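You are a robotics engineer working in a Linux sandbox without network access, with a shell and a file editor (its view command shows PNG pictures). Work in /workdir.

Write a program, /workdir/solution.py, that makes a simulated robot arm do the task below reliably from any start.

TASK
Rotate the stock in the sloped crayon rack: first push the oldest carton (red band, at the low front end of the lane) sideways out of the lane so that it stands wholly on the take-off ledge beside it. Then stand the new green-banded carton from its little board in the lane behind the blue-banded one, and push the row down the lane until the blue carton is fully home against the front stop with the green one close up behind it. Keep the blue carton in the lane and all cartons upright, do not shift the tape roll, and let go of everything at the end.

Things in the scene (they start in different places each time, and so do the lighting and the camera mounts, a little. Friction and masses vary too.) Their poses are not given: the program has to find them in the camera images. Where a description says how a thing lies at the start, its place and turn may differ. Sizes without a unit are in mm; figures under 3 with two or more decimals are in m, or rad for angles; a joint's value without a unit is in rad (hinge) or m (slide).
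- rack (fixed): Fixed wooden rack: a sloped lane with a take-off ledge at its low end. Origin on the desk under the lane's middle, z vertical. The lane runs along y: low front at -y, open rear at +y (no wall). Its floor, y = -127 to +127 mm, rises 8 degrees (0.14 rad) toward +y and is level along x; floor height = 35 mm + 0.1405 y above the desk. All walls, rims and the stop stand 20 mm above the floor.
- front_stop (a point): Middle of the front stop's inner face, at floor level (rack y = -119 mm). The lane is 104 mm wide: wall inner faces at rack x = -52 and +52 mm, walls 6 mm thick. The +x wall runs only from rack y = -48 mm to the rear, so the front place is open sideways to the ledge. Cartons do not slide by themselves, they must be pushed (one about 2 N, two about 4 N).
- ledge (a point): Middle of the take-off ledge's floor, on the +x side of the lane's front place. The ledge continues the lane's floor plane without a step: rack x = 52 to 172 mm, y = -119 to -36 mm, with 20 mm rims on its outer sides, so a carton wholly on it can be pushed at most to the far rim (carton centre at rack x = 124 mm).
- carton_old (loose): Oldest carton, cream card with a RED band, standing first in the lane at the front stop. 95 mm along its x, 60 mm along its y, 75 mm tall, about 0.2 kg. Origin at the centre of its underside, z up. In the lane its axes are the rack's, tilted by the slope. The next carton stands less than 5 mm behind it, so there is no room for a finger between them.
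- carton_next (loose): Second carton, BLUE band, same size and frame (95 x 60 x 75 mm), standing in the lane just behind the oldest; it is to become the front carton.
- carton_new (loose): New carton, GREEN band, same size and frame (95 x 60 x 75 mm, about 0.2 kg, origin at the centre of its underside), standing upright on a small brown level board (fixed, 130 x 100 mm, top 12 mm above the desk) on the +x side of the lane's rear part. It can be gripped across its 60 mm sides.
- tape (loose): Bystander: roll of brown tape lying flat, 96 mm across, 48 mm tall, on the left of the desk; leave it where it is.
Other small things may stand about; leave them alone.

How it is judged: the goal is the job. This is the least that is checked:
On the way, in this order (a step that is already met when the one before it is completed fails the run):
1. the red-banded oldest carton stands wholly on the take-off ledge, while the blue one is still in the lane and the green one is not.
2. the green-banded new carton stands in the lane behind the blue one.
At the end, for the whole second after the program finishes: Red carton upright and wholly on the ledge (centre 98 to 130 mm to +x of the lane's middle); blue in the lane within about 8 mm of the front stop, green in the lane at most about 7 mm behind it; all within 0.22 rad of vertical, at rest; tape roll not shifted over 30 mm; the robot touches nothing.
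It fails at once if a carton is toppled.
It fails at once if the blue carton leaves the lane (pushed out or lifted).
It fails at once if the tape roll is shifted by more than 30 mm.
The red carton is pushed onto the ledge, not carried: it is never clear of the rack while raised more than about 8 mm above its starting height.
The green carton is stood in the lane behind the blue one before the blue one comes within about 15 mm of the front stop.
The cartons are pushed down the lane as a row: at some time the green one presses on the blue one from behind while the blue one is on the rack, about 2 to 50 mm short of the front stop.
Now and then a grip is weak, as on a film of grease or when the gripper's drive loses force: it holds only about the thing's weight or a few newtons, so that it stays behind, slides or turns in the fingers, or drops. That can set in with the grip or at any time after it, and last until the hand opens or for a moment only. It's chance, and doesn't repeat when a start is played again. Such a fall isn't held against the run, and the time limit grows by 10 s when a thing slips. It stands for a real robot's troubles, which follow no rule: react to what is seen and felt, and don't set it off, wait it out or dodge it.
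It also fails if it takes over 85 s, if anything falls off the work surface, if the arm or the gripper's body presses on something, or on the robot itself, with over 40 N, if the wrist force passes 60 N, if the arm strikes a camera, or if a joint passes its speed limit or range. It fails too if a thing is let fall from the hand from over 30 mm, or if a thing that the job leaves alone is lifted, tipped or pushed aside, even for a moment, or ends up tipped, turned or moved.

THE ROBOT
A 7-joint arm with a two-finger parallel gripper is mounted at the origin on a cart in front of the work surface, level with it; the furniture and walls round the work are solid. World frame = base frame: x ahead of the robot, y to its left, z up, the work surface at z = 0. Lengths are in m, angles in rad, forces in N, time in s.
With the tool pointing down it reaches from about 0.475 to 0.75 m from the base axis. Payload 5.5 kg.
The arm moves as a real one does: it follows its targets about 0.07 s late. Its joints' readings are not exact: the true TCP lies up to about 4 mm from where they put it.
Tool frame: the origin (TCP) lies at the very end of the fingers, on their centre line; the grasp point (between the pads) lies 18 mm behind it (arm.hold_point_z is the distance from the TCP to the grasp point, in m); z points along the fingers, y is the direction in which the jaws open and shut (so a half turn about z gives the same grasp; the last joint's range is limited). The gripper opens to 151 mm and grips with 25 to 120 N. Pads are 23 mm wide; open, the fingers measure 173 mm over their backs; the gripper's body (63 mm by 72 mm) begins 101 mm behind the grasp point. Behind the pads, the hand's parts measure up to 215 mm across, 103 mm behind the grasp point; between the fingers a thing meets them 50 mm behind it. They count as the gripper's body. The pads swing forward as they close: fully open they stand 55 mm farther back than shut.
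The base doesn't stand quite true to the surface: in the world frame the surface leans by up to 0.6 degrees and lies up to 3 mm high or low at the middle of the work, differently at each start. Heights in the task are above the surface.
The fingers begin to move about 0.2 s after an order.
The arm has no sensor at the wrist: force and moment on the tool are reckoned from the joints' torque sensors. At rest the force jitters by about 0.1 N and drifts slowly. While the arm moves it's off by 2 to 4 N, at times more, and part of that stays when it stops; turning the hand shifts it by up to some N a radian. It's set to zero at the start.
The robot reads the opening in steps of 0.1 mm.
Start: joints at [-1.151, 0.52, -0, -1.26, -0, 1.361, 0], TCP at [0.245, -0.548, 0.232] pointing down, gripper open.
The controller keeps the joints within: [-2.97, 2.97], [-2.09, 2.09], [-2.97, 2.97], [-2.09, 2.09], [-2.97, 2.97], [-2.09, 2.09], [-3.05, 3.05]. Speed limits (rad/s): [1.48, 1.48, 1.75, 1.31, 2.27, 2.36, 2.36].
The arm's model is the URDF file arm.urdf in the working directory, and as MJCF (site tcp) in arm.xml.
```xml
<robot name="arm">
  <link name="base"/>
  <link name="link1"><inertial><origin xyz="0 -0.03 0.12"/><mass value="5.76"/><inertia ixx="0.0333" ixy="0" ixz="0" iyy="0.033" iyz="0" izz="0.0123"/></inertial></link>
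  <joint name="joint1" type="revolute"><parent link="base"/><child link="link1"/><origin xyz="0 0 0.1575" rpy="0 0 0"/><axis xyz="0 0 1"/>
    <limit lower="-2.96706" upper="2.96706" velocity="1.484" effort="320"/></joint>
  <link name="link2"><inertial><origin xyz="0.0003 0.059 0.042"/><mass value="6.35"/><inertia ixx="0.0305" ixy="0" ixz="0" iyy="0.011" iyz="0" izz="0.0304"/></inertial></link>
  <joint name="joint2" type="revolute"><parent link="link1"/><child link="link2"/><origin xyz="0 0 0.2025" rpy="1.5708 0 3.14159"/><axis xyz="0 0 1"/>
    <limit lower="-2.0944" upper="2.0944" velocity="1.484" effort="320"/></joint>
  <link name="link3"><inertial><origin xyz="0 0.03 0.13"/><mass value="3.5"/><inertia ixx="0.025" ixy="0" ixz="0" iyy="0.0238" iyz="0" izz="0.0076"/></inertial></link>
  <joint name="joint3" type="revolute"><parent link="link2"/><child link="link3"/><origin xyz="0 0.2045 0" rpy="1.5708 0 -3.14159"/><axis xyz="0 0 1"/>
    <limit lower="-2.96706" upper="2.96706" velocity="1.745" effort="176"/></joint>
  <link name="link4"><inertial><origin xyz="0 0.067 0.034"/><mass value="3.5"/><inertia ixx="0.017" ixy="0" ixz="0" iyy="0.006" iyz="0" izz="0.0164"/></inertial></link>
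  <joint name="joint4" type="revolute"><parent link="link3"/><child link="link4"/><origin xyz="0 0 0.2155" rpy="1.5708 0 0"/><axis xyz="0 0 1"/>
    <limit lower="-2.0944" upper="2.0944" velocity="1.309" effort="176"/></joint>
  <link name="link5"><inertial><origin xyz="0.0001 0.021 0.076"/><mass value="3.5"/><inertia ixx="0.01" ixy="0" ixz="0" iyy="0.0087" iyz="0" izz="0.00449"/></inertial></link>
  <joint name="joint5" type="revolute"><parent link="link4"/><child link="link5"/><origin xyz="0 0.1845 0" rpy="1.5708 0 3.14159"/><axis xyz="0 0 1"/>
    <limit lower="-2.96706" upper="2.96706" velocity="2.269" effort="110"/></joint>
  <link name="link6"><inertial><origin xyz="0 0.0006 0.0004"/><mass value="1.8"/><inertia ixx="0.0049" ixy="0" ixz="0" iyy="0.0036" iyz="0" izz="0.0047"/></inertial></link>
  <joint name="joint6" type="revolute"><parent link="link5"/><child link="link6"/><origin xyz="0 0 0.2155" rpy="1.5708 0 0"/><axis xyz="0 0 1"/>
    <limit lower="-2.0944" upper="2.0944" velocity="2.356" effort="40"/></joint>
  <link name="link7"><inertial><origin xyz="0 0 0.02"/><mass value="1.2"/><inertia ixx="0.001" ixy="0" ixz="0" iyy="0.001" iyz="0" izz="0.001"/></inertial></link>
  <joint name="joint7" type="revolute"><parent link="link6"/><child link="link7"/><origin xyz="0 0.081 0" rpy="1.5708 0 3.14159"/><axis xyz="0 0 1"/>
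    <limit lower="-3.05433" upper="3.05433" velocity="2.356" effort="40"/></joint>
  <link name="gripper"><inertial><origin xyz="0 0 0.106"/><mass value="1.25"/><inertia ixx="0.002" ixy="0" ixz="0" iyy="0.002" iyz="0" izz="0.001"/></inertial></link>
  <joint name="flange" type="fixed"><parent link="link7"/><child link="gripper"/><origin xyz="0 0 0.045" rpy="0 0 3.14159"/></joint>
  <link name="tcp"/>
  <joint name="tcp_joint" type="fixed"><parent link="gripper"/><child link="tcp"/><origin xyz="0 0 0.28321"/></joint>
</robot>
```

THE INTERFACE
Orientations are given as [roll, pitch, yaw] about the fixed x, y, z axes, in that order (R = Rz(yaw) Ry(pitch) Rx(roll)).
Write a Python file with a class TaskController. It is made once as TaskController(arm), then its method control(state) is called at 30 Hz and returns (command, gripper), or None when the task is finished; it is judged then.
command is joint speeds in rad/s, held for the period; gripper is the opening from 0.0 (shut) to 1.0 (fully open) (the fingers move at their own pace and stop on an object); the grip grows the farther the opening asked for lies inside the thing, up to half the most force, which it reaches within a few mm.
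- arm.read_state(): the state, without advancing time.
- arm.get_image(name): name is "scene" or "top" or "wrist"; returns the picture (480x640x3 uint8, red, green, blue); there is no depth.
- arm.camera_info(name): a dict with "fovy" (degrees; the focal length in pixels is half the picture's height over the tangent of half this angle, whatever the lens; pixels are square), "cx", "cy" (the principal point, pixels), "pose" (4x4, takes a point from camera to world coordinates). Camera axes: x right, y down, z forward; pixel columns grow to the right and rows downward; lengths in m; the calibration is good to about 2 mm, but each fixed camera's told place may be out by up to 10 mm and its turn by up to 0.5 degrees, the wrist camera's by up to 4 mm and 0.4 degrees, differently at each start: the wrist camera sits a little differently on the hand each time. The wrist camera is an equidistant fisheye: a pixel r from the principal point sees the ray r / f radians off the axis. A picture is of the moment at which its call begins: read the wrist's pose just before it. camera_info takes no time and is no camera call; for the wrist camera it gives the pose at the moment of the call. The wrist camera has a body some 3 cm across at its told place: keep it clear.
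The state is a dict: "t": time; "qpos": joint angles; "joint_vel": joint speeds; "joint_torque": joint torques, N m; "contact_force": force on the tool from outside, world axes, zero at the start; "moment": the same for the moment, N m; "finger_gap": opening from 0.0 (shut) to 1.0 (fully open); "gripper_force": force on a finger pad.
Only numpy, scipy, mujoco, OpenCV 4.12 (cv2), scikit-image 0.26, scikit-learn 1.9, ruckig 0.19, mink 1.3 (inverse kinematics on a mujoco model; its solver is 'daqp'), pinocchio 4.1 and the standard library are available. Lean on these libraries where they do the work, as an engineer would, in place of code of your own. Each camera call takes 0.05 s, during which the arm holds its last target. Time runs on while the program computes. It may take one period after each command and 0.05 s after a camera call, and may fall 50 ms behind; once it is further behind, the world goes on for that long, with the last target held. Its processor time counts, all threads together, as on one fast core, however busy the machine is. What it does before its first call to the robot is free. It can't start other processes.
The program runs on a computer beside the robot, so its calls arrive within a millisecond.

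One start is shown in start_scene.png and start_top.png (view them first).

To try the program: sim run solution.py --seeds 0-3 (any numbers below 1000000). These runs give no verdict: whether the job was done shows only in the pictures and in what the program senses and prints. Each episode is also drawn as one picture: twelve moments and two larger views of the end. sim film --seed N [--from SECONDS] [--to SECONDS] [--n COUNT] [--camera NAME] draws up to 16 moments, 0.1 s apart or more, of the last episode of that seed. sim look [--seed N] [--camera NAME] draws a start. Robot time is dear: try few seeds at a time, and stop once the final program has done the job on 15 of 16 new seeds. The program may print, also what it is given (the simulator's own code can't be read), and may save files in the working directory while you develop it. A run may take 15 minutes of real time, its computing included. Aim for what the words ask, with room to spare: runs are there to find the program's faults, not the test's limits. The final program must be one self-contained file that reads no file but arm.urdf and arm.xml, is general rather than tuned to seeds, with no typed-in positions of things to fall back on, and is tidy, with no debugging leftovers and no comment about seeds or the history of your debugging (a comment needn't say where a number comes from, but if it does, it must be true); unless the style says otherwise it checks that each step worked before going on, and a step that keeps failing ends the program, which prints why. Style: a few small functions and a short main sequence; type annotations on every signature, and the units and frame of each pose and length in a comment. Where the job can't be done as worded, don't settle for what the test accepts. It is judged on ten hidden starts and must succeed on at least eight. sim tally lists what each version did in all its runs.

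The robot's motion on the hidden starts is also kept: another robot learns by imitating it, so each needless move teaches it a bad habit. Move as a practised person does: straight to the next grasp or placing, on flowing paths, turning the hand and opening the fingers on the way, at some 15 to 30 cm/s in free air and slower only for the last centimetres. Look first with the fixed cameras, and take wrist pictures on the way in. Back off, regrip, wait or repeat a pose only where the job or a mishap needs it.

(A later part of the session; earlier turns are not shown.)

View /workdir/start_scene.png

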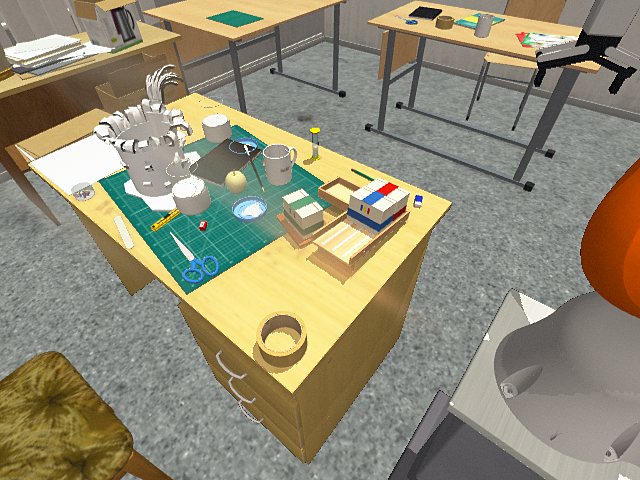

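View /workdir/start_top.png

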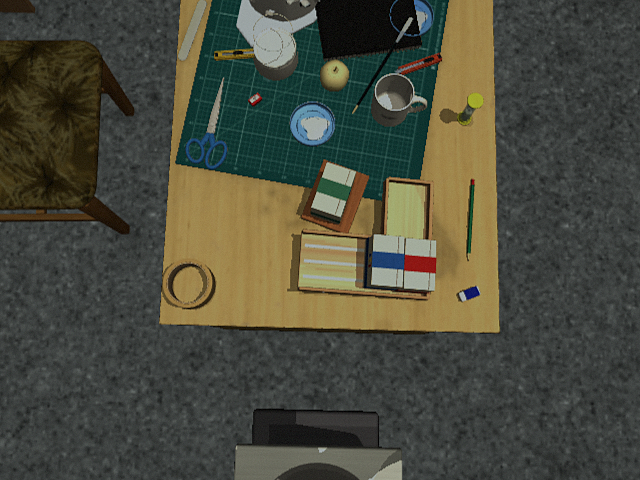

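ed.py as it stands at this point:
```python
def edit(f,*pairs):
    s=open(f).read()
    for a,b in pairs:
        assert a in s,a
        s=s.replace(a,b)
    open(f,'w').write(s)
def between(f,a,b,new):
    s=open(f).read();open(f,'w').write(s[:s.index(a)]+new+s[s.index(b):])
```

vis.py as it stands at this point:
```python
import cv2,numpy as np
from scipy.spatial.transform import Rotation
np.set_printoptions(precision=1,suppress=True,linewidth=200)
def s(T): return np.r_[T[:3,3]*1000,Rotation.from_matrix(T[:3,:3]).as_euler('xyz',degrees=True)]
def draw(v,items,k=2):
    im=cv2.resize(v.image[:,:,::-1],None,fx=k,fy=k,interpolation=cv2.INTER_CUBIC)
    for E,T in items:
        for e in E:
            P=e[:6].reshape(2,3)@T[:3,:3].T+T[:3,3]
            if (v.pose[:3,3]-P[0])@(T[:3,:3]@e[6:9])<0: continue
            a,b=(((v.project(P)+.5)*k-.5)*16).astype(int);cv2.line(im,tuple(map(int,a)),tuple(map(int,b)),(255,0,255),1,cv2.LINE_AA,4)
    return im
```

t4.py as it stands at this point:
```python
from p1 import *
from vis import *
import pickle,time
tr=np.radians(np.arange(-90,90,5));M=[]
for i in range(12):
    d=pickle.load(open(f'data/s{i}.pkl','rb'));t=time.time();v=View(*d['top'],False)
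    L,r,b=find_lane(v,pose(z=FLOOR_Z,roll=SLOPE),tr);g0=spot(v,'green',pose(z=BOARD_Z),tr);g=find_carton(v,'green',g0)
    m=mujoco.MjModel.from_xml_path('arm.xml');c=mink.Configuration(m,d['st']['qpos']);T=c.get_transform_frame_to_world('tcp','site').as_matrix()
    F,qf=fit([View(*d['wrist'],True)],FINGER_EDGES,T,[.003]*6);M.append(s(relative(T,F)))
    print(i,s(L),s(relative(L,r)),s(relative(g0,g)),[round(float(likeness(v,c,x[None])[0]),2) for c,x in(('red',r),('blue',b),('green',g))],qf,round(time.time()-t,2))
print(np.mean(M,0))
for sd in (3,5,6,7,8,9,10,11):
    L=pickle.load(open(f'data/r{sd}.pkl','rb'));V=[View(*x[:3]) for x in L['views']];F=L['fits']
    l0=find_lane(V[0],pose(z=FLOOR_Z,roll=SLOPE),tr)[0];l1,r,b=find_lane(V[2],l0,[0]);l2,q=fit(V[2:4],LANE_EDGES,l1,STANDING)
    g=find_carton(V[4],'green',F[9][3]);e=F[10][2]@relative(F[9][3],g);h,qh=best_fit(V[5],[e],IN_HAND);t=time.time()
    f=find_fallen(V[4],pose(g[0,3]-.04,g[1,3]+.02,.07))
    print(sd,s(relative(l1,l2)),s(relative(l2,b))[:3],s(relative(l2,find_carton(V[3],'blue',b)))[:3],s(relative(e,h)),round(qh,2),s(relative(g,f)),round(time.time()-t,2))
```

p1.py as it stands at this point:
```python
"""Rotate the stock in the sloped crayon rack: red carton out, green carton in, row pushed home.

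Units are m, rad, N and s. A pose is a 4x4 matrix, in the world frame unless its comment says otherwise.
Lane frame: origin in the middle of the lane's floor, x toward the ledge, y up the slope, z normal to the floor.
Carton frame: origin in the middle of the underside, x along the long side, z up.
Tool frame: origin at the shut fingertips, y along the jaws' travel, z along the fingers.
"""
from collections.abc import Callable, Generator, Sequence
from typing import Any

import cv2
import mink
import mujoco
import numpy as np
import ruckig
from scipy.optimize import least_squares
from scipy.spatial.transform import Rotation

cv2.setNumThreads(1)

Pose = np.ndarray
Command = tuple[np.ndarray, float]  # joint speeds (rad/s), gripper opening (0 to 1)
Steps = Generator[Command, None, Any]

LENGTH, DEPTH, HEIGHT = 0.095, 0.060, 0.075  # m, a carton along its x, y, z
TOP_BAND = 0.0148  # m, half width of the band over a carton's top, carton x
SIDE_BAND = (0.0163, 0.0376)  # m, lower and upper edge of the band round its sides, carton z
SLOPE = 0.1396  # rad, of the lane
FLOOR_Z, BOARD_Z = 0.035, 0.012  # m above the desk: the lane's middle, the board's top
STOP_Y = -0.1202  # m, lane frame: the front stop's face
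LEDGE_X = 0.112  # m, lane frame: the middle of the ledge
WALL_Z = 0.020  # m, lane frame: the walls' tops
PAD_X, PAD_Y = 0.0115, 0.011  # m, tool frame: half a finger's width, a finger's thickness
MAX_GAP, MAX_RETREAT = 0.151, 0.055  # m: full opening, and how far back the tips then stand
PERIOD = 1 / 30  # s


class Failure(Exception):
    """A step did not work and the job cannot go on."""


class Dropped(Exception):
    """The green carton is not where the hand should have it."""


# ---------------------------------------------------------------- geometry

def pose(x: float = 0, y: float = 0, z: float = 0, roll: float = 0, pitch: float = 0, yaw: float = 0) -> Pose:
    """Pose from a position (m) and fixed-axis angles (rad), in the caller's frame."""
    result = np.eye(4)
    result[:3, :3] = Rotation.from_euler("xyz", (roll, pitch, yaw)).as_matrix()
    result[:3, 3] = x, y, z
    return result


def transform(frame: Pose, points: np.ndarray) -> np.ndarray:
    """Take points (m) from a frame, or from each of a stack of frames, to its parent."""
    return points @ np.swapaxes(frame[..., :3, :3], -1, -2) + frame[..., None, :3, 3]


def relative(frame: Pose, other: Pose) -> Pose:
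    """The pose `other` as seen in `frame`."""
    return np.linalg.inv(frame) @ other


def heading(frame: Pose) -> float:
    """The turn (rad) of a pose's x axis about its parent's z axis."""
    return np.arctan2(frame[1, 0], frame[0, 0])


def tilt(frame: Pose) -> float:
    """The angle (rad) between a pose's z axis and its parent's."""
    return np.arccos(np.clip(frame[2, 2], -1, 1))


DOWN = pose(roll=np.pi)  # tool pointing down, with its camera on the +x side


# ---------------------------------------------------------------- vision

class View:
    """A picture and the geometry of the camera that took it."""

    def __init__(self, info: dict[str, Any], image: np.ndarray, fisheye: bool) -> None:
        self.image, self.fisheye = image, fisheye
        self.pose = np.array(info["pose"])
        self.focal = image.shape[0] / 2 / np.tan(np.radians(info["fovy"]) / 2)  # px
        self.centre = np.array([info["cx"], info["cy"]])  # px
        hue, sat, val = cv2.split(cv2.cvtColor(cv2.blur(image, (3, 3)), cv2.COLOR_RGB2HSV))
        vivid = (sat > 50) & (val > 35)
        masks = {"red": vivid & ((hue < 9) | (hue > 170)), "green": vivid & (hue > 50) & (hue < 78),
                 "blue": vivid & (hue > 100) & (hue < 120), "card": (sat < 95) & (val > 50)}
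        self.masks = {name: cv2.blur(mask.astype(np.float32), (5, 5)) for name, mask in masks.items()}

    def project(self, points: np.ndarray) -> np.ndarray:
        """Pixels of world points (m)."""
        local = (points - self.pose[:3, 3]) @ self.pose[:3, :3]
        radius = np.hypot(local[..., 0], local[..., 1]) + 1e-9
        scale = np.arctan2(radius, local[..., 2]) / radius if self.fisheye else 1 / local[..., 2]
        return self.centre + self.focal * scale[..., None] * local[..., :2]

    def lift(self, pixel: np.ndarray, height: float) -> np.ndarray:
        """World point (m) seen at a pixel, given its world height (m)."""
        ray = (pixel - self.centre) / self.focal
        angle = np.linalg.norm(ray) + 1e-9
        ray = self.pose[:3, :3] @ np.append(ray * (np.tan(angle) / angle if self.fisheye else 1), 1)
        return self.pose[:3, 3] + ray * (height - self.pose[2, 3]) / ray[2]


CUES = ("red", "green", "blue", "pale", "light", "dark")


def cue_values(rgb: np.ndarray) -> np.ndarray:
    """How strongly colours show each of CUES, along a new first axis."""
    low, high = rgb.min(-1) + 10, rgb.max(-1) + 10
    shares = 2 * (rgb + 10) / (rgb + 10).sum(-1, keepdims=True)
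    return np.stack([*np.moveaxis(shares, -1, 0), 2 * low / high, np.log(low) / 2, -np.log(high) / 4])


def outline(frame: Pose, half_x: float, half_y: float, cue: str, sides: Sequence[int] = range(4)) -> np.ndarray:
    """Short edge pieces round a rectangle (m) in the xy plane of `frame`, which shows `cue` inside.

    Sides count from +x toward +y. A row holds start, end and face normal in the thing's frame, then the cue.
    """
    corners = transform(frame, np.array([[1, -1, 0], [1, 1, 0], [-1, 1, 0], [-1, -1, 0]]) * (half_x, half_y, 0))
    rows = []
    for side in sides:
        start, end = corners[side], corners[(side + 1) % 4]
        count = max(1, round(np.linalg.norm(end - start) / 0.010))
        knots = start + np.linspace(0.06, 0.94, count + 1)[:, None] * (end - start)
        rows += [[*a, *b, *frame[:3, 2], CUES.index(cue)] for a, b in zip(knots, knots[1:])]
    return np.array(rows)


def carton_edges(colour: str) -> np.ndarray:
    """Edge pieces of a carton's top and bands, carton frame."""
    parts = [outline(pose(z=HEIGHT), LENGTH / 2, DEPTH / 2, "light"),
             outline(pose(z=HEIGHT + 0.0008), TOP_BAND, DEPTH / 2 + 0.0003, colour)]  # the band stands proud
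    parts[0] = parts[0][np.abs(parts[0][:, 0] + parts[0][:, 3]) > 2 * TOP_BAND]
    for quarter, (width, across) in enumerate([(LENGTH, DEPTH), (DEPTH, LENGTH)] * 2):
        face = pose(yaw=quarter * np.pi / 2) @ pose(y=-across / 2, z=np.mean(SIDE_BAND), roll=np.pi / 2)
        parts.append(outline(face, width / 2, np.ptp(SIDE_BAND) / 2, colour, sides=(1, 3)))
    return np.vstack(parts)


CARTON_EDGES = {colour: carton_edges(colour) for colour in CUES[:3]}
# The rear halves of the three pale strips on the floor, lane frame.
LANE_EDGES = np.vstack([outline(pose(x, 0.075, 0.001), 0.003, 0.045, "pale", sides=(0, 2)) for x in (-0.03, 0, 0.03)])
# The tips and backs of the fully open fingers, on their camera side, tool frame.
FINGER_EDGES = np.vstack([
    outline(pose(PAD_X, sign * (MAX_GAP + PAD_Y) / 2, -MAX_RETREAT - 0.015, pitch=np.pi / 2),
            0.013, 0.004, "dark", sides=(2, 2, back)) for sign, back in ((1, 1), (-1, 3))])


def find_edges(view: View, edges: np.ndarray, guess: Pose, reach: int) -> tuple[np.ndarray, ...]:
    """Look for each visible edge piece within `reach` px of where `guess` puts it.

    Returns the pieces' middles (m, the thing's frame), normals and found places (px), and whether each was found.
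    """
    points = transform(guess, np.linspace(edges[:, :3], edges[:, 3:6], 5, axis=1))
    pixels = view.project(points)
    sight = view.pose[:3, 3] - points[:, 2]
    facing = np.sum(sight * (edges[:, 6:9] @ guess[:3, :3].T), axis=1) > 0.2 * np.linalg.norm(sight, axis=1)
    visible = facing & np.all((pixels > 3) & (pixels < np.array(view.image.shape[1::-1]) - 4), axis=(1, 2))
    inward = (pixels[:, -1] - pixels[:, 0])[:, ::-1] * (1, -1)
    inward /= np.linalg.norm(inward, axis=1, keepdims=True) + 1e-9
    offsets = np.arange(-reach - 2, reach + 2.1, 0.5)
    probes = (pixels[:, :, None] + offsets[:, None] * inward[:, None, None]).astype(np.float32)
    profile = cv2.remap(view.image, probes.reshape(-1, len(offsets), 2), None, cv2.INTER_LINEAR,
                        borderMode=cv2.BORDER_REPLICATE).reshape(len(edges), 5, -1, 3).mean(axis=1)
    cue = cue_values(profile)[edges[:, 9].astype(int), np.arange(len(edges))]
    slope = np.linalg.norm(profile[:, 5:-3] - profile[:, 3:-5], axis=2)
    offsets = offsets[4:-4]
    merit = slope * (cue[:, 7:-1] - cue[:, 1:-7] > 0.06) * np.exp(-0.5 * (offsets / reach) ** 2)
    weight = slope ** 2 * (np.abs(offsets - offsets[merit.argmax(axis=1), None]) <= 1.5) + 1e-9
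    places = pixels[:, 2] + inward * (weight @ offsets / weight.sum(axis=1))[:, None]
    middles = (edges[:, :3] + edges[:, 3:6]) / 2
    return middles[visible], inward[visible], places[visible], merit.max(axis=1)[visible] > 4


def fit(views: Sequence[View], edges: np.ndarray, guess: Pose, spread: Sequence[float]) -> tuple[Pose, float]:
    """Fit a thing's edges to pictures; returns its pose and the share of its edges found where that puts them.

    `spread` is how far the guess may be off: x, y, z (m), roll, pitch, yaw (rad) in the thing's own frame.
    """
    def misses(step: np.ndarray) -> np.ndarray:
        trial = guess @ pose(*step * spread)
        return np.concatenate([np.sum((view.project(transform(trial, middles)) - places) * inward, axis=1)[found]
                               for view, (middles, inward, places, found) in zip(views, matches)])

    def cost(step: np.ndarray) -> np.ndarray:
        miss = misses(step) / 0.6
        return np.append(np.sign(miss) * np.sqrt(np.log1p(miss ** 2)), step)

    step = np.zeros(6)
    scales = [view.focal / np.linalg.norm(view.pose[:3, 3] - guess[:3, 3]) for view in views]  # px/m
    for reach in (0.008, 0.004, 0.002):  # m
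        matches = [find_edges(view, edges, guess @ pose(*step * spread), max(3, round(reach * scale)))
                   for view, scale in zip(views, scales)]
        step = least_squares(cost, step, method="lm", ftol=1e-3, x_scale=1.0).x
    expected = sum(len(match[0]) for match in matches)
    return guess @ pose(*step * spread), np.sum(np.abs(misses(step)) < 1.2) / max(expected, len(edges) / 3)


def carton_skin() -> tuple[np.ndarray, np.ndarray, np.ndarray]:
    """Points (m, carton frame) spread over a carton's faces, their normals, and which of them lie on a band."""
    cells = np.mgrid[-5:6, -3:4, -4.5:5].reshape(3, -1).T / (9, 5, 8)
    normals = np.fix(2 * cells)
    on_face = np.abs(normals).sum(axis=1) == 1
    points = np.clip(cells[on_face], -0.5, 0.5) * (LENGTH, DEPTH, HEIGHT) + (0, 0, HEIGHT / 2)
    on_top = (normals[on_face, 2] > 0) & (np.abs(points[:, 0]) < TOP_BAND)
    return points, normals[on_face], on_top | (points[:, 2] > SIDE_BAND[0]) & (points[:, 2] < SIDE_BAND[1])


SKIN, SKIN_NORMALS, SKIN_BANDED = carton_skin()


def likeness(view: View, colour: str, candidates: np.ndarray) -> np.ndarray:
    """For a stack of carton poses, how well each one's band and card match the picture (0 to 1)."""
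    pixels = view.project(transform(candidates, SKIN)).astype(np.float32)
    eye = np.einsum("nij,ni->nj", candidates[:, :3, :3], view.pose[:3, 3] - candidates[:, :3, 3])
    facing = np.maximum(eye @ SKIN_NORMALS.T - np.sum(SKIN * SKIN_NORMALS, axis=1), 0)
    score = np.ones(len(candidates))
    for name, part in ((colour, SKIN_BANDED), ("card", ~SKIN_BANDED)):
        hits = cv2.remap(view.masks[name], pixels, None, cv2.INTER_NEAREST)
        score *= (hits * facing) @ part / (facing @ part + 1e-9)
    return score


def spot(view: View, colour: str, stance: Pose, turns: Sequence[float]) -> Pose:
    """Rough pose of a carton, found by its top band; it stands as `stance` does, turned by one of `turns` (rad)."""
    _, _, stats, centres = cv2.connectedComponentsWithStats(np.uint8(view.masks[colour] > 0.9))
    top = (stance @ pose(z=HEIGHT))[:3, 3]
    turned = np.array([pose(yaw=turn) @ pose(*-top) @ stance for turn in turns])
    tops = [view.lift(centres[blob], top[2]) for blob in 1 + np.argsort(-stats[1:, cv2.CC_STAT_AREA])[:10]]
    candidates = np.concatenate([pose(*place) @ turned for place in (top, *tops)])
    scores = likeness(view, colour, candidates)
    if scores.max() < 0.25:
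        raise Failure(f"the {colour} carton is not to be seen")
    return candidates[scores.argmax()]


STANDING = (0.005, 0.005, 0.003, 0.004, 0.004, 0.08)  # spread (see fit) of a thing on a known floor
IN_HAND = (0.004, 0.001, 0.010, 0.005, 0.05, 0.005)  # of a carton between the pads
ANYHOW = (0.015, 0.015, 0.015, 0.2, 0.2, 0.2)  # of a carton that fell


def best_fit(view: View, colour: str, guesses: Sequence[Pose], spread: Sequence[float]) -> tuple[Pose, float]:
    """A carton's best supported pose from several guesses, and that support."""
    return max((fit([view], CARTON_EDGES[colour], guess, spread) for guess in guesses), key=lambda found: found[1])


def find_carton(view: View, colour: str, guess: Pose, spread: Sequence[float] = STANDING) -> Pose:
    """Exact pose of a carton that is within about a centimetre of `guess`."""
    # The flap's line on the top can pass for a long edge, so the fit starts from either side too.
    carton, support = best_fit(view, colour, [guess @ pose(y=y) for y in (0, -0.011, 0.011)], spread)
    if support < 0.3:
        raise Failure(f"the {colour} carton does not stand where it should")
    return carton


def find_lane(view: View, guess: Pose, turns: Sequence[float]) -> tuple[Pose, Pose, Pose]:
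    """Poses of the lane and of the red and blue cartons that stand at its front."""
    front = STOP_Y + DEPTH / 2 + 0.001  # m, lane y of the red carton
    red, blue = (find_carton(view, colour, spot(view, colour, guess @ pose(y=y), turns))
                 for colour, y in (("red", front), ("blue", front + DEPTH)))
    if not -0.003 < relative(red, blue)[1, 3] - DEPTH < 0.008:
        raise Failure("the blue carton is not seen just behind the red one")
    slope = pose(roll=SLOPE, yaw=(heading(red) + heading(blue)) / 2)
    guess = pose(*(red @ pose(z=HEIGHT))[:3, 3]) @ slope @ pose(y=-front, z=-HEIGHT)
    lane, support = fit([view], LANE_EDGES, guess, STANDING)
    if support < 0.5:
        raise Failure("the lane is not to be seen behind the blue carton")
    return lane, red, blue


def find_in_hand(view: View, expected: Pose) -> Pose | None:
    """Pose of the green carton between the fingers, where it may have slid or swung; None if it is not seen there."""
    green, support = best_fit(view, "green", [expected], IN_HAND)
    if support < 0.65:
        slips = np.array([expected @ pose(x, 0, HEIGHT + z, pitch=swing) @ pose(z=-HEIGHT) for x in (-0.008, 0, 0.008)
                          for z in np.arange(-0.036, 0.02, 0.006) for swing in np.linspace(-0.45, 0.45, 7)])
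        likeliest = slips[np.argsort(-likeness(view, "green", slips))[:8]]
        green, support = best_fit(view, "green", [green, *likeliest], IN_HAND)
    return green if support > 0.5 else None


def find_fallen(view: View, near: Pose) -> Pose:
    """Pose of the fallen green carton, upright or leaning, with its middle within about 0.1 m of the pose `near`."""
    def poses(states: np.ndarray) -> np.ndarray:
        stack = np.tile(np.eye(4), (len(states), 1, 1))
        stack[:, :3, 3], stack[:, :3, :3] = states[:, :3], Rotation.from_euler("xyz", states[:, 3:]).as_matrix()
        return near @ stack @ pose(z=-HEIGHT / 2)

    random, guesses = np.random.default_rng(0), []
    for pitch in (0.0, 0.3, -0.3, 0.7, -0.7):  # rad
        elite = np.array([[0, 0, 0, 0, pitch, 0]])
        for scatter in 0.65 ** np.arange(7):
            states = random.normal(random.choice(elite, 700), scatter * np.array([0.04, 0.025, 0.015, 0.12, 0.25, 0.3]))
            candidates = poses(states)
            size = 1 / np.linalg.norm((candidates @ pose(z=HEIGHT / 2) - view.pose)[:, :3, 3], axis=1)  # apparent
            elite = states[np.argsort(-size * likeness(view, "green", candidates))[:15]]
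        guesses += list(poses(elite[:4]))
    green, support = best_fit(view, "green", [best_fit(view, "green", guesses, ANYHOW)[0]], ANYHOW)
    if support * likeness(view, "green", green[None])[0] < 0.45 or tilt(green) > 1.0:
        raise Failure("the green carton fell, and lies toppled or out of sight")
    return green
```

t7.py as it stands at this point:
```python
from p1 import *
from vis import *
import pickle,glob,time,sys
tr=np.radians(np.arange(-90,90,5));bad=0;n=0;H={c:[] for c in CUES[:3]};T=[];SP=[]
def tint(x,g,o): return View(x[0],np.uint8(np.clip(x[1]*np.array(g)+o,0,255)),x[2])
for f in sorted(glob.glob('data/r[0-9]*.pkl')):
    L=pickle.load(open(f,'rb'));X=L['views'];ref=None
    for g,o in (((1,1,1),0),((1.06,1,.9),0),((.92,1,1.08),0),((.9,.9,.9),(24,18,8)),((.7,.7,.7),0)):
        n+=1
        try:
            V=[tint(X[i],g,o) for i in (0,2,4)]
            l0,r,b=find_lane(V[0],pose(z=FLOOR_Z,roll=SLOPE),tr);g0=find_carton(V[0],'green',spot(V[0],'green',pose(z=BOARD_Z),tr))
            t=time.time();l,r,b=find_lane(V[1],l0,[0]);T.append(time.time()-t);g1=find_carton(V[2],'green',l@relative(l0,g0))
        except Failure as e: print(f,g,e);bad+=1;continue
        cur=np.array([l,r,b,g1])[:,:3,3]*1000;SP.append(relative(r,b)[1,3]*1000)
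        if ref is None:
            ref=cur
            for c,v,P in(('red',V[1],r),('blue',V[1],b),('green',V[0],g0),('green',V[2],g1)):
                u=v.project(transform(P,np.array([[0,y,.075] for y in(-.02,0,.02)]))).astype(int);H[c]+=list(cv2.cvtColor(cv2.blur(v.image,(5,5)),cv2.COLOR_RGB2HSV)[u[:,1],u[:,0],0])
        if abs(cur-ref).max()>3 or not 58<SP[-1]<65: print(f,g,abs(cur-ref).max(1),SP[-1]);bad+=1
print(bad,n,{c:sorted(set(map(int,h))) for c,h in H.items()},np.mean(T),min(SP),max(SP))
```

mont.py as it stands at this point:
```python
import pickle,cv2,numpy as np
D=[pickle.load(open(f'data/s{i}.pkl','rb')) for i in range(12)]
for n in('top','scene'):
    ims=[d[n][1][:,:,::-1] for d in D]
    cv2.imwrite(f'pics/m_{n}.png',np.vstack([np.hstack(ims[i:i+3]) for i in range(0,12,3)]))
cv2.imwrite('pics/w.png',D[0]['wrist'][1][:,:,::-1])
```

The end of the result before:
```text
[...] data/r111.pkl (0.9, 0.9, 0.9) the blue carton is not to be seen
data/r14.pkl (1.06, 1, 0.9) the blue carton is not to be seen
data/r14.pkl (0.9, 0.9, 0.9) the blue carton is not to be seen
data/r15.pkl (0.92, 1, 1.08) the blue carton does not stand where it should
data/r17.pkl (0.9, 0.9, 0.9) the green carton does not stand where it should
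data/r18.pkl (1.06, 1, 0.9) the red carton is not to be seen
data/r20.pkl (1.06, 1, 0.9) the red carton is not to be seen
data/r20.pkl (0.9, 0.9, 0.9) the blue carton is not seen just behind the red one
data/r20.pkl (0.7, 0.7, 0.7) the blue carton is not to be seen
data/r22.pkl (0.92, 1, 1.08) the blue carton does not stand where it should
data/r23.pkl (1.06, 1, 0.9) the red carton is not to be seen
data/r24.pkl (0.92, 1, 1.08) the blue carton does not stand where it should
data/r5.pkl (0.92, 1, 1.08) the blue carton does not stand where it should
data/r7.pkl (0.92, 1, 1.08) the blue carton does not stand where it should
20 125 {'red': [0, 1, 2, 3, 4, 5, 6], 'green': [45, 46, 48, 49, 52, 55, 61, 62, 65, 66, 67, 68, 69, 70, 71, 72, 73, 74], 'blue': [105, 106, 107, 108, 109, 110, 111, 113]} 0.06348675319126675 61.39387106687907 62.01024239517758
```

```bash
cd /workdir; python3 - <<'E'
from ed import *
between('p1.py','        vivid = (sat','    def project','''        vivid, plain = np.clip((sat - 25.0) / 90, 0, 1), np.clip((145.0 - sat) / 60, 0, 1)
        masks = {"red": vivid * ((hue < 9) | (hue > 170)), "green": vivid * ((hue > 40) & (hue < 78)),
                 "blue": vivid * ((hue > 98) & (hue < 122)), "card": plain}  # each from 0 to 1
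        self.masks = {name: cv2.blur(np.float32(mask) * (val > 30), (5, 5)) for name, mask in masks.items()}

''')
edit('p1.py',('        vivid, plain = np.clip((sat - 25.0) / 90, 0, 1), np.clip((145.0 - sat) / 60, 0, 1)','        vivid, plain = np.clip((np.float32(sat) - 25) / 90, 0, 1), np.clip((145 - np.float32(sat)) / 60, 0, 1)'),
('np.arange(-reach - 2, reach + 2.1, 0.5)','np.arange(-reach - 4, reach + 2.1, 0.5)  # px, inward'),
('''    slope = np.linalg.norm(profile[:, 5:-3] - profile[:, 3:-5], axis=2)
    offsets = offsets[4:-4]
    merit = slope * (cue[:, 7:-1] - cue[:, 1:-7] > 0.06) * np.exp''','''    at = np.flatnonzero(np.abs(offsets) <= reach)
    offsets, slope = offsets[at], np.linalg.norm(profile[:, at + 1] - profile[:, at - 1], axis=2)
    rise = cue[:, at + 3] - np.maximum(cue[:, at - 3], cue[:, at - 8])  # a thin line, like the flap's, is no edge
    merit = slope * (rise > 0.06) * np.exp'''),
('''    _, _, stats, centres = cv2.connectedComponentsWithStats(np.uint8(view.masks[colour] > 0.9))
''',''),
('''    tops = [view.lift(centres[blob], top[2]) for blob in 1 + np.argsort(-stats[1:, cv2.CC_STAT_AREA])[:10]]
    candidates = np.concatenate([pose(*place) @ turned for place in (top, *tops)])
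''','''    tops = [top]
    for level in (0.3, 0.8):
        _, _, stats, centres = cv2.connectedComponentsWithStats(np.uint8(view.masks[colour] > level))
        tops += [view.lift(centres[blob], top[2]) for blob in 1 + np.argsort(-stats[1:, cv2.CC_STAT_AREA])[:6]]
    candidates = np.concatenate([pose(*place) @ turned for place in tops])
'''),('scores.max() < 0.25','scores.max() < 0.2'),
("    # The flap's line on the top can pass for a long edge, so the fit starts from either side too.\n",""),
('''    return max((fit([view], CARTON_EDGES[colour], guess, spread) for guess in guesses), key=lambda found: found[1])''',
'''    fits = [fit([view], CARTON_EDGES[colour], guess, spread) for guess in guesses]
    return max(fits, key=lambda found: found[1] * likeness(view, colour, found[0][None])[0])'''),
("A carton's best supported pose from several guesses, and that support.","Of the fits from several guesses, the carton pose that best matches edges and colours, and its support."))
E
python3 t7.py
cat > t8.py <<'E'
from p1 import *
from vis import *
import pickle,glob,collections,time
R=collections.defaultdict(list)
for f in sorted(glob.glob('data/r[0-9]*.pkl')):
    L=pickle.load(open(f,'rb'));sd=int(f[6:-4])
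    if sd<12 or sd in(25,111): continue
    V=[View(*x[:3]) for x in L['views']];c=collections.Counter(x[0] for x in L['fits'])
    for k,E,g,T,q in L['fits']:
        cue=CUES[int(E[-1,9])]
        if c[k]>5: continue
        tool=L['views'][k][4];inh=cue=='green' and np.linalg.norm(tool[:3,3]-g[:3,3])<.045
        T2,q2=fit([V[k]],E,g,IN_HAND if inh else [.003]*6 if cue=='dark' else STANDING)
        R[(cue,'hand' if inh else 'last' if k==len(V)-1 else min(k,4))].append((q2,np.linalg.norm((T2-T)[:3,3])*1000))
    for k in [k for k in c if c[k]>15]:
        T=L['views'][k][4];print(sd,s(find_fallen(V[k],pose(*T[:2,3],.07,yaw=heading(T)))))
for k,v in R.items(): v=np.array(v);print(k,len(v),'min support %.2f max change %.1f'%(v[:,0].min(),v[:,1].max()))
L=pickle.load(open('data/r25.pkl','rb'));x=L['views'][6];T=x[4];t=time.time();v=View(*x[:3]);print(time.time()-t)
try: print(s(find_fallen(v,pose(*T[:2,3],.07,yaw=heading(T)))))
except Failure as e: print(25,e)
E
python3 t8.py
```

```text
data/r10.pkl (0.9, 0.9, 0.9) the green carton does not stand where it should
data/r11.pkl (0.9, 0.9, 0.9) the green carton does not stand where it should
data/r111.pkl (0.9, 0.9, 0.9) the green carton does not stand where it should
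data/r13.pkl (0.9, 0.9, 0.9) the green carton does not stand where it should
data/r14.pkl (1.06, 1, 0.9) the blue carton is not to be seen
data/r14.pkl (0.9, 0.9, 0.9) the green carton does not stand where it should
data/r15.pkl (0.9, 0.9, 0.9) the green carton does not stand where it should
data/r17.pkl (1.06, 1, 0.9) the green carton does not stand where it should
data/r17.pkl (0.9, 0.9, 0.9) the blue carton is not seen just behind the red one
data/r18.pkl (0.9, 0.9, 0.9) the green carton does not stand where it should
data/r19.pkl (0.9, 0.9, 0.9) the green carton does not stand where it should
data/r20.pkl (1.06, 1, 0.9) the blue carton is not seen just behind the red one
data/r20.pkl (0.9, 0.9, 0.9) the blue carton does not stand where it should
data/r21.pkl (0.9, 0.9, 0.9) the green carton does not stand where it should
data/r23.pkl (0.9, 0.9, 0.9) the green carton does not stand where it should
data/r24.pkl (0.9, 0.9, 0.9) the green carton does not stand where it should
data/r25.pkl (0.9, 0.9, 0.9) the green carton does not stand where it should
data/r26.pkl (0.9, 0.9, 0.9) the green carton does not stand where it should
data/r3.pkl (0.9, 0.9, 0.9) the green carton does not stand where it should
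data/r9.pkl (0.9, 0.9, 0.9) the green carton does not stand where it should
20 125 {'red': [0, 1, 2, 3, 4, 5, 6], 'green': [45, 46, 48, 49, 52, 55, 61, 62, 65, 66, 67, 68, 69, 70, 71, 72, 73, 74], 'blue': [105, 106, 107, 108, 109, 110, 111, 113]} 0.06396129221286413 61.458482989599844 62.06393573680687
20 [477.9   3.2  43.    7.3  -0.2   3.9]
22 [602.4 -39.7   7.4  -1.6   0.8 -11.3]
24 [600.4  72.8  11.1  -0.7  -1.1 -20.4]
26 [496.9 -45.8  52.6   9.8 -13.4  -1.5]
('red', 0) 15 min support 0.50 max change 0.4
('blue', 0) 15 min support 0.74 max change 0.6
('pale', 0) 15 min support 1.00 max change 0.0
('green', 0) 15 min support 0.80 max change 0.2
('dark', 1) 15 min support 0.90 max change 0.0
('red', 2) 15 min support 0.86 max change 0.3
('blue', 2) 15 min support 0.81 max change 0.2
('pale', 2) 30 min support 0.91 max change 1.0
('red', 3) 15 min support 0.90 max change 0.0
('pale', 3) 15 min support 1.00 max change 4.0
('blue', 3) 15 min support 0.67 max change 0.6
('green', 4) 24 min support 0.61 max change 2.6
('green', 'hand') 46 min support 0.71 max change 1.2
('blue', 'last') 15 min support 0.58 max change 1.1
('green', 'last') 15 min support 0.45 max change 0.3
0.004183769226074219
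25 the green carton fell, and lies toppled or out of sight
```

```bash
cd /workdir; python3 - <<'E'
from ed import *
edit('p1.py',('''    tops = [top]
''','''    span = round(3 * TOP_BAND * view.focal / np.linalg.norm(view.pose[:3, 3] - top)) | 1  # px, odd
    between_card = cv2.morphologyEx(view.masks["card"], cv2.MORPH_CLOSE, np.ones((span, span), np.uint8))
    tops = [top]
'''),('np.uint8(view.masks[colour] > level)','np.uint8(view.masks[colour] * between_card > level)'),('(0.3, 0.8)','(0.3, 0.7)'),('hue < 78','hue < 77'),('hue < 122','hue < 130'))
E
python3 t7.py; python3 t4.py 2>&1 | head -12 | cut -c1-60,120-
```

```text
data/r10.pkl (0.9, 0.9, 0.9) the green carton does not stand where it should
data/r11.pkl (0.92, 1, 1.08) [ 0.   0.   0.  14.5] 61.799538287471336
data/r11.pkl (0.9, 0.9, 0.9) the green carton does not stand where it should
data/r111.pkl (0.9, 0.9, 0.9) the green carton does not stand where it should
data/r12.pkl (0.9, 0.9, 0.9) the green carton does not stand where it should
data/r13.pkl (0.9, 0.9, 0.9) the green carton does not stand where it should
data/r14.pkl (1.06, 1, 0.9) the blue carton is not to be seen
data/r14.pkl (0.9, 0.9, 0.9) the green carton does not stand where it should
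data/r15.pkl (0.9, 0.9, 0.9) the green carton does not stand where it should
data/r17.pkl (0.9, 0.9, 0.9) the blue carton does not stand where it should
data/r18.pkl (0.9, 0.9, 0.9) the green carton does not stand where it should
data/r19.pkl (0.9, 0.9, 0.9) the green carton does not stand where it should
data/r20.pkl (1.06, 1, 0.9) the blue carton is not seen just behind the red one
data/r20.pkl (0.9, 0.9, 0.9) the blue carton is not seen just behind the red one
data/r21.pkl (0.9, 0.9, 0.9) the green carton does not stand where it should
data/r23.pkl (0.9, 0.9, 0.9) the green carton does not stand where it should
data/r24.pkl (0.92, 1, 1.08) the green carton does not stand where it should
data/r24.pkl (0.9, 0.9, 0.9) the green carton does not stand where it should
data/r25.pkl (0.9, 0.9, 0.9) the green carton does not stand where it should
data/r26.pkl (0.9, 0.9, 0.9) the green carton does not stand where it should
data/r27.pkl (0.9, 0.9, 0.9) [ 0.   0.   0.  61.1] 61.504345061827834
data/r3.pkl (0.9, 0.9, 0.9) the green carton does not stand where it should
data/r6.pkl (0.9, 0.9, 0.9) the green carton does not stand where it should
data/r7.pkl (0.9, 0.9, 0.9) the green carton does not stand where it should
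24 125 {'red': [0, 1, 2, 3, 4, 5, 6], 'green': [45, 46, 48, 49, 52, 55, 61, 62, 65, 66, 67, 68, 69, 70, 71, 72, 73, 74], 'blue': [105, 106, 107, 108, 109, 110, 111, 113]} 0.07144677754744742 61.47327783437723 62.089175237566195
0 [ 548.4 -116.5   34.7    8.    -0.   -14.4] [  2.2 -89.2  63, 0.72, 0.72] 1.0 0.14
1 [494.6  47.5  32.2   8.    0.   12.7] [ -0.2 -89.2   0.4  72, 0.79] 1.0 0.14
2 [506.  -29.4  35.    8.   -0.  -11.8] [  0.9 -89.2  -0.5  72, 0.68] 1.0 0.14
3 [504.8 -92.9  35.4   8.   -0.1   2.5] [ -2.4 -89.2  -0.4  7, 0.75] 1.0 0.13
4 [480.1  27.9  32.5   8.    0.    1.8] [ -0.4 -89.2   0.4  9, 0.76] 1.0 0.14
5 [523.6   6.9  32.2   8.    0.   -6.7] [ -1.8 -89.2   0.4  76, 0.73] 1.0 0.14
6 [491.2 -61.3  36.4   8.   -0.   -3.3] [  3.4 -89.1   0.1  69, 0.68] 1.0 0.14
7 [488.6 -41.   35.3   8.   -0.   -7.6] [ -1.7 -89.2  -0.8  74, 0.73] 1.0 0.13
8 [509.4  48.8  33.9   8.   -0.    8.1] [  3.1 -89.3  -0.3  72, 0.68] 1.0 0.14
9 [ 502.2 -103.1   35.7    8.     0.     7.7] [  1.2 -89.2  6, 0.73, 0.67] 0.9 0.13
10 [532.6 -61.   33.2   8.    0.  -10.3] [  0.4 -89.2   0.6 .67, 0.68] 1.0 0.13
11 [479.4 -29.4  32.6   8.   -0.  -13.4] [ -1.9 -89.2   0.3 .73, 0.68] 1.0 0.13
```

```bash
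cd /workdir; cat > t9.py <<'E'
from p1 import *
from vis import *
import pickle
tr=np.radians(np.arange(-90,90,5));I=[]
for sd,g,o in((10,(.9,.9,.9),(24,18,8)),(24,(.92,1,1.08),0),(14,(1.06,1,.9),0)):
    X=pickle.load(open(f'data/r{sd}.pkl','rb'))['views'];x=X[2 if sd==14 else 0];v=View(x[0],np.uint8(np.clip(x[1]*np.array(g)+o,0,255)),x[2]);it=[]
    if sd!=14:
        T=spot(v,'green',pose(z=BOARD_Z),tr);T0=spot(View(*x[:3]),'green',pose(z=BOARD_Z),tr);print(s(T),s(T0),100*likeness(v,'green',np.array([T,T0])));it=[(CARTON_EDGES['green'],T)]
    I.append(np.vstack([draw(v,it,1),np.uint8(255*np.dstack([v.masks['blue'],v.masks['green'],v.masks['card']]))]))
cv2.imwrite('pics/a.png',np.hstack(I))
E
python3 t9.py
```

View /workdir/pics/a.png

```text
[711.4 102.   12.    0.    0.  -90. ] [694.5 -14.6  12.    0.    0.    0. ] [66.5 50.4]
[479.4  60.2  12.    0.    0.  -90. ] [621.9  68.   12.    0.    0.  -20. ] [31.9 24.4]
```

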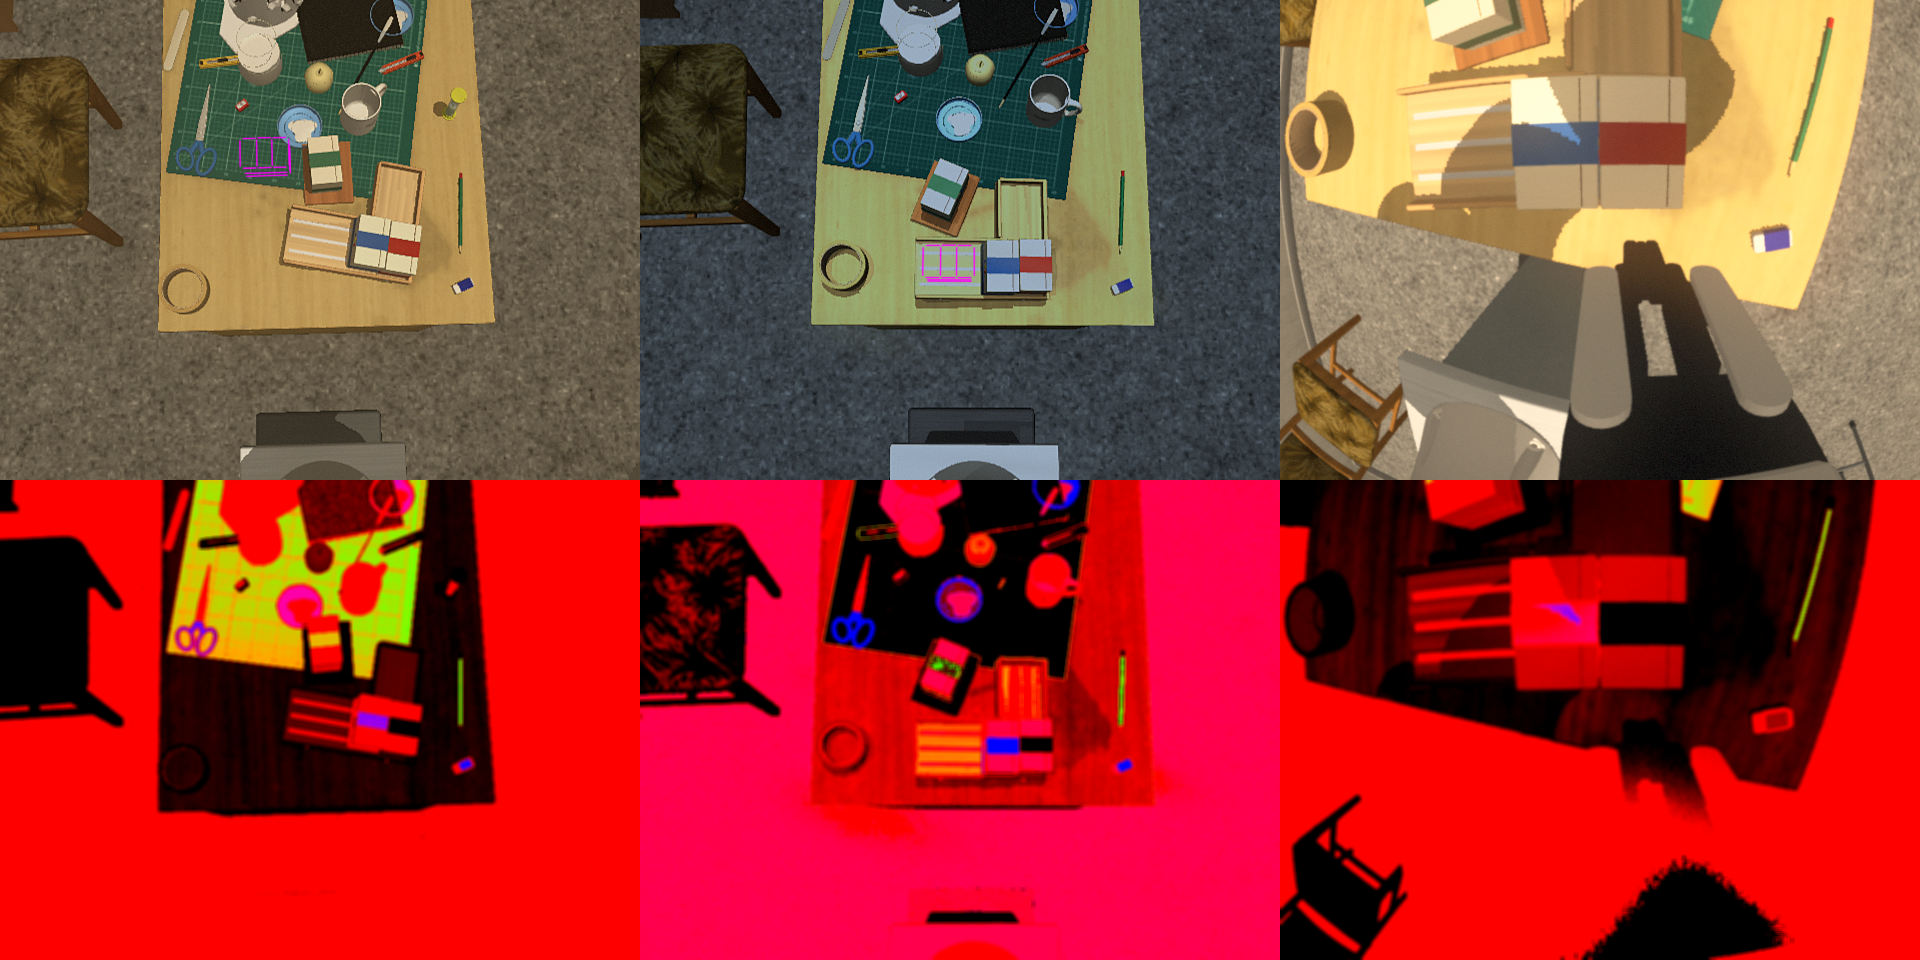

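```bash
cd /workdir; python3 - <<'E'
from ed import *
edit('p1.py',('''class View:''','''def neutralise(image: np.ndarray) -> np.ndarray:
    """The picture less its glare, and balanced so that its least colourful parts are grey."""
    sample = np.float32(image[::8, ::8].reshape(-1, 3))
    glare = np.percentile(sample, 0.5, axis=0)
    sample = sample[np.all(sample - glare > 20, axis=1) & np.all(sample < 250, axis=1)] - glare
    grey = np.median(sample[sample.min(axis=1) > 0.55 * sample.max(axis=1)], axis=0)
    gain = grey.mean() / grey
    return cv2.transform(image, np.column_stack([np.diag(gain), -gain * glare]))


class View:'''),('cv2.cvtColor(cv2.blur(image, (3, 3)),','cv2.cvtColor(neutralise(cv2.blur(image, (3, 3))),'),('val > 30','val > 20'),
('''    for name, part in ((colour, SKIN_BANDED), ("card", ~SKIN_BANDED)):
        hits = cv2.remap(view.masks[name], pixels, None, cv2.INTER_NEAREST)
''','''    band, card = (cv2.remap(view.masks[name], pixels, None, cv2.INTER_NEAREST) for name in (colour, "card"))
    for hits, part in ((band, SKIN_BANDED), (card * (1 - band), ~SKIN_BANDED)):
'''))
E
python3 t7.py; python3 t8.py; cat > t10.py <<'E'
from p1 import *
import pickle,glob
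tr=np.radians(np.arange(-90,90,5));S=[];H=[]
X=[(*pickle.load(open(f'data/s{i}.pkl','rb'))['top'],False) for i in (0,1,2,4)]+[pickle.load(open(f,'rb'))['views'][0][:3] for f in glob.glob('data/r[0-9]*.pkl')]
for x in X:
    v=View(*x);T=spot(v,'green',pose(z=BOARD_Z),tr);S.append(likeness(v,'green',T[None])[0])
    h=cv2.cvtColor(cv2.blur(neutralise(cv2.blur(v.image,(3,3))),(5,5)),cv2.COLOR_RGB2HSV);u=v.project(np.array([T[:3,3]+(0,0,.075),[.76,.2,0]])).astype(int);H.append(h[u[:,1],u[:,0],0])
print(min(S),np.min(H,0),np.max(H,0))
E
python3 t10.py
```

```text
data/r11.pkl (1, 1, 1) the green carton is not to be seen
data/r11.pkl (1.06, 1, 0.9) the green carton is not to be seen
data/r11.pkl (0.92, 1, 1.08) the green carton is not to be seen
data/r11.pkl (0.9, 0.9, 0.9) the green carton is not to be seen
data/r11.pkl (0.7, 0.7, 0.7) the green carton is not to be seen
data/r14.pkl (0.9, 0.9, 0.9) the green carton is not to be seen
data/r20.pkl (1, 1, 1) the green carton is not to be seen
data/r20.pkl (1.06, 1, 0.9) the green carton is not to be seen
data/r20.pkl (0.92, 1, 1.08) the green carton is not to be seen
data/r20.pkl (0.7, 0.7, 0.7) the green carton is not to be seen
data/r23.pkl (1, 1, 1) the green carton is not to be seen
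data/r23.pkl (1.06, 1, 0.9) the green carton is not to be seen
data/r23.pkl (0.92, 1, 1.08) the green carton is not to be seen
data/r23.pkl (0.9, 0.9, 0.9) the green carton is not to be seen
data/r25.pkl (0.92, 1, 1.08) [ 0.3  0.   0.  18.5] 61.82204104376039
15 125 {'red': [0, 1, 2, 3, 4, 5, 6], 'green': [38, 45, 46, 48, 49, 52, 56, 57, 59, 61, 62, 65, 66, 67, 68, 69, 70, 71, 72, 73, 74], 'blue': [105, 106, 107, 108, 109, 110, 111, 113, 115, 120]} 0.05118746800465627 61.48016956656077 62.09703609143124
20 [467.8 -16.6  40.9  -7.6   7.8   4.1]
22 [602.4 -39.7   7.4  -1.6   0.8 -11.3]
24 [600.4  72.8  11.1  -0.8  -1.1 -20.4]
26 [496.9 -45.7  52.6   9.9 -13.3  -1.5]
('red', 0) 15 min support 0.50 max change 0.4
('blue', 0) 15 min support 0.74 max change 0.6
('pale', 0) 15 min support 1.00 max change 0.0
('green', 0) 15 min support 0.80 max change 0.2
('dark', 1) 15 min support 0.90 max change 0.0
('red', 2) 15 min support 0.86 max change 0.3
('blue', 2) 15 min support 0.81 max change 0.2
('pale', 2) 30 min support 0.91 max change 1.0
('red', 3) 15 min support 0.90 max change 0.0
('pale', 3) 15 min support 1.00 max change 4.0
('blue', 3) 15 min support 0.67 max change 0.6
('green', 4) 24 min support 0.61 max change 2.6
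('green', 'hand') 46 min support 0.71 max change 1.2
('blue', 'last') 15 min support 0.58 max change 1.1
('green', 'last') 15 min support 0.45 max change 0.3
0.0042705535888671875
25 the green carton fell, and lies toppled or out of sight
Traceback (most recent call last):
  File "/workdir/t10.py", line 6, in <module>
    v=View(*x);T=spot(v,'green',pose(z=BOARD_Z),tr);S.append(likeness(v,'green',T[None])[0])
                 ~~~~^^^^^^^^^^^^^^^^^^^^^^^^^^^^^^
  File "/workdir/p1.py", line 254, in spot
    raise Failure(f"the {colour} carton is not to be seen")
p1.Failure: the green carton is not to be seen
```

```bash
cd /workdir; cat > t10.py <<'E'
from p1 import *
import pickle,glob,collections
H=collections.defaultdict(list)
for f in glob.glob('data/r[0-9]*.pkl'):
    L=pickle.load(open(f,'rb'))
    for k,E,g,T,q in L['fits']:
        c=CUES[int(E[-1,9])]
        if k>4 or c not in CUES[:3]: continue
        v=View(*L['views'][k][:3]);h=cv2.cvtColor(cv2.blur(neutralise(cv2.blur(v.image,(3,3))),(5,5)),cv2.COLOR_RGB2HSV)
        P=[*transform(T,np.array([[0,0,.075],[.03,0,.075]])),[.76,.2,0]];u=v.project(np.array(P)).astype(int)
        for n,p in zip((c,'card','mat')[:2 if k else 3],u): H[(k>0,n)].append(h[p[1],p[0]])
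for k in sorted(H): print(k,np.min(H[k],0),np.median(H[k],0),np.max(H[k],0))
E
python3 t10.py; sed -i 's/glare = np.percentile(sample, 0.5, axis=0)/glare = np.percentile(sample, 0.5, axis=0) /' p1.py;  sed -i 's/axis=0) $/axis=0)/' p1.py
```

```text
(False, 'blue') [106 149  37] [109. 200. 103.] [113 233 126]
(False, 'card') [  0   7 113] [ 24.  35. 181.] [ 34  50 201]
(False, 'green') [ 65 105  61] [ 73. 132.  83.] [ 78 156 107]
(False, 'mat') [ 86 175  44] [ 87. 202.  53.] [ 89 221  67]
(False, 'red') [  0 196  58] [  0. 229. 128.] [179 251 187]
(True, 'blue') [106 102  89] [109.  186.  153.5] [113 215 255]
(True, 'card') [  0   1 131] [ 41.  11. 230.] [177  85 255]
(True, 'green') [57 62 52] [ 73. 113.  96.] [ 79 139 160]
(True, 'red') [  1 182  91] [  2.  224.5 188.5] [179 242 241]
```

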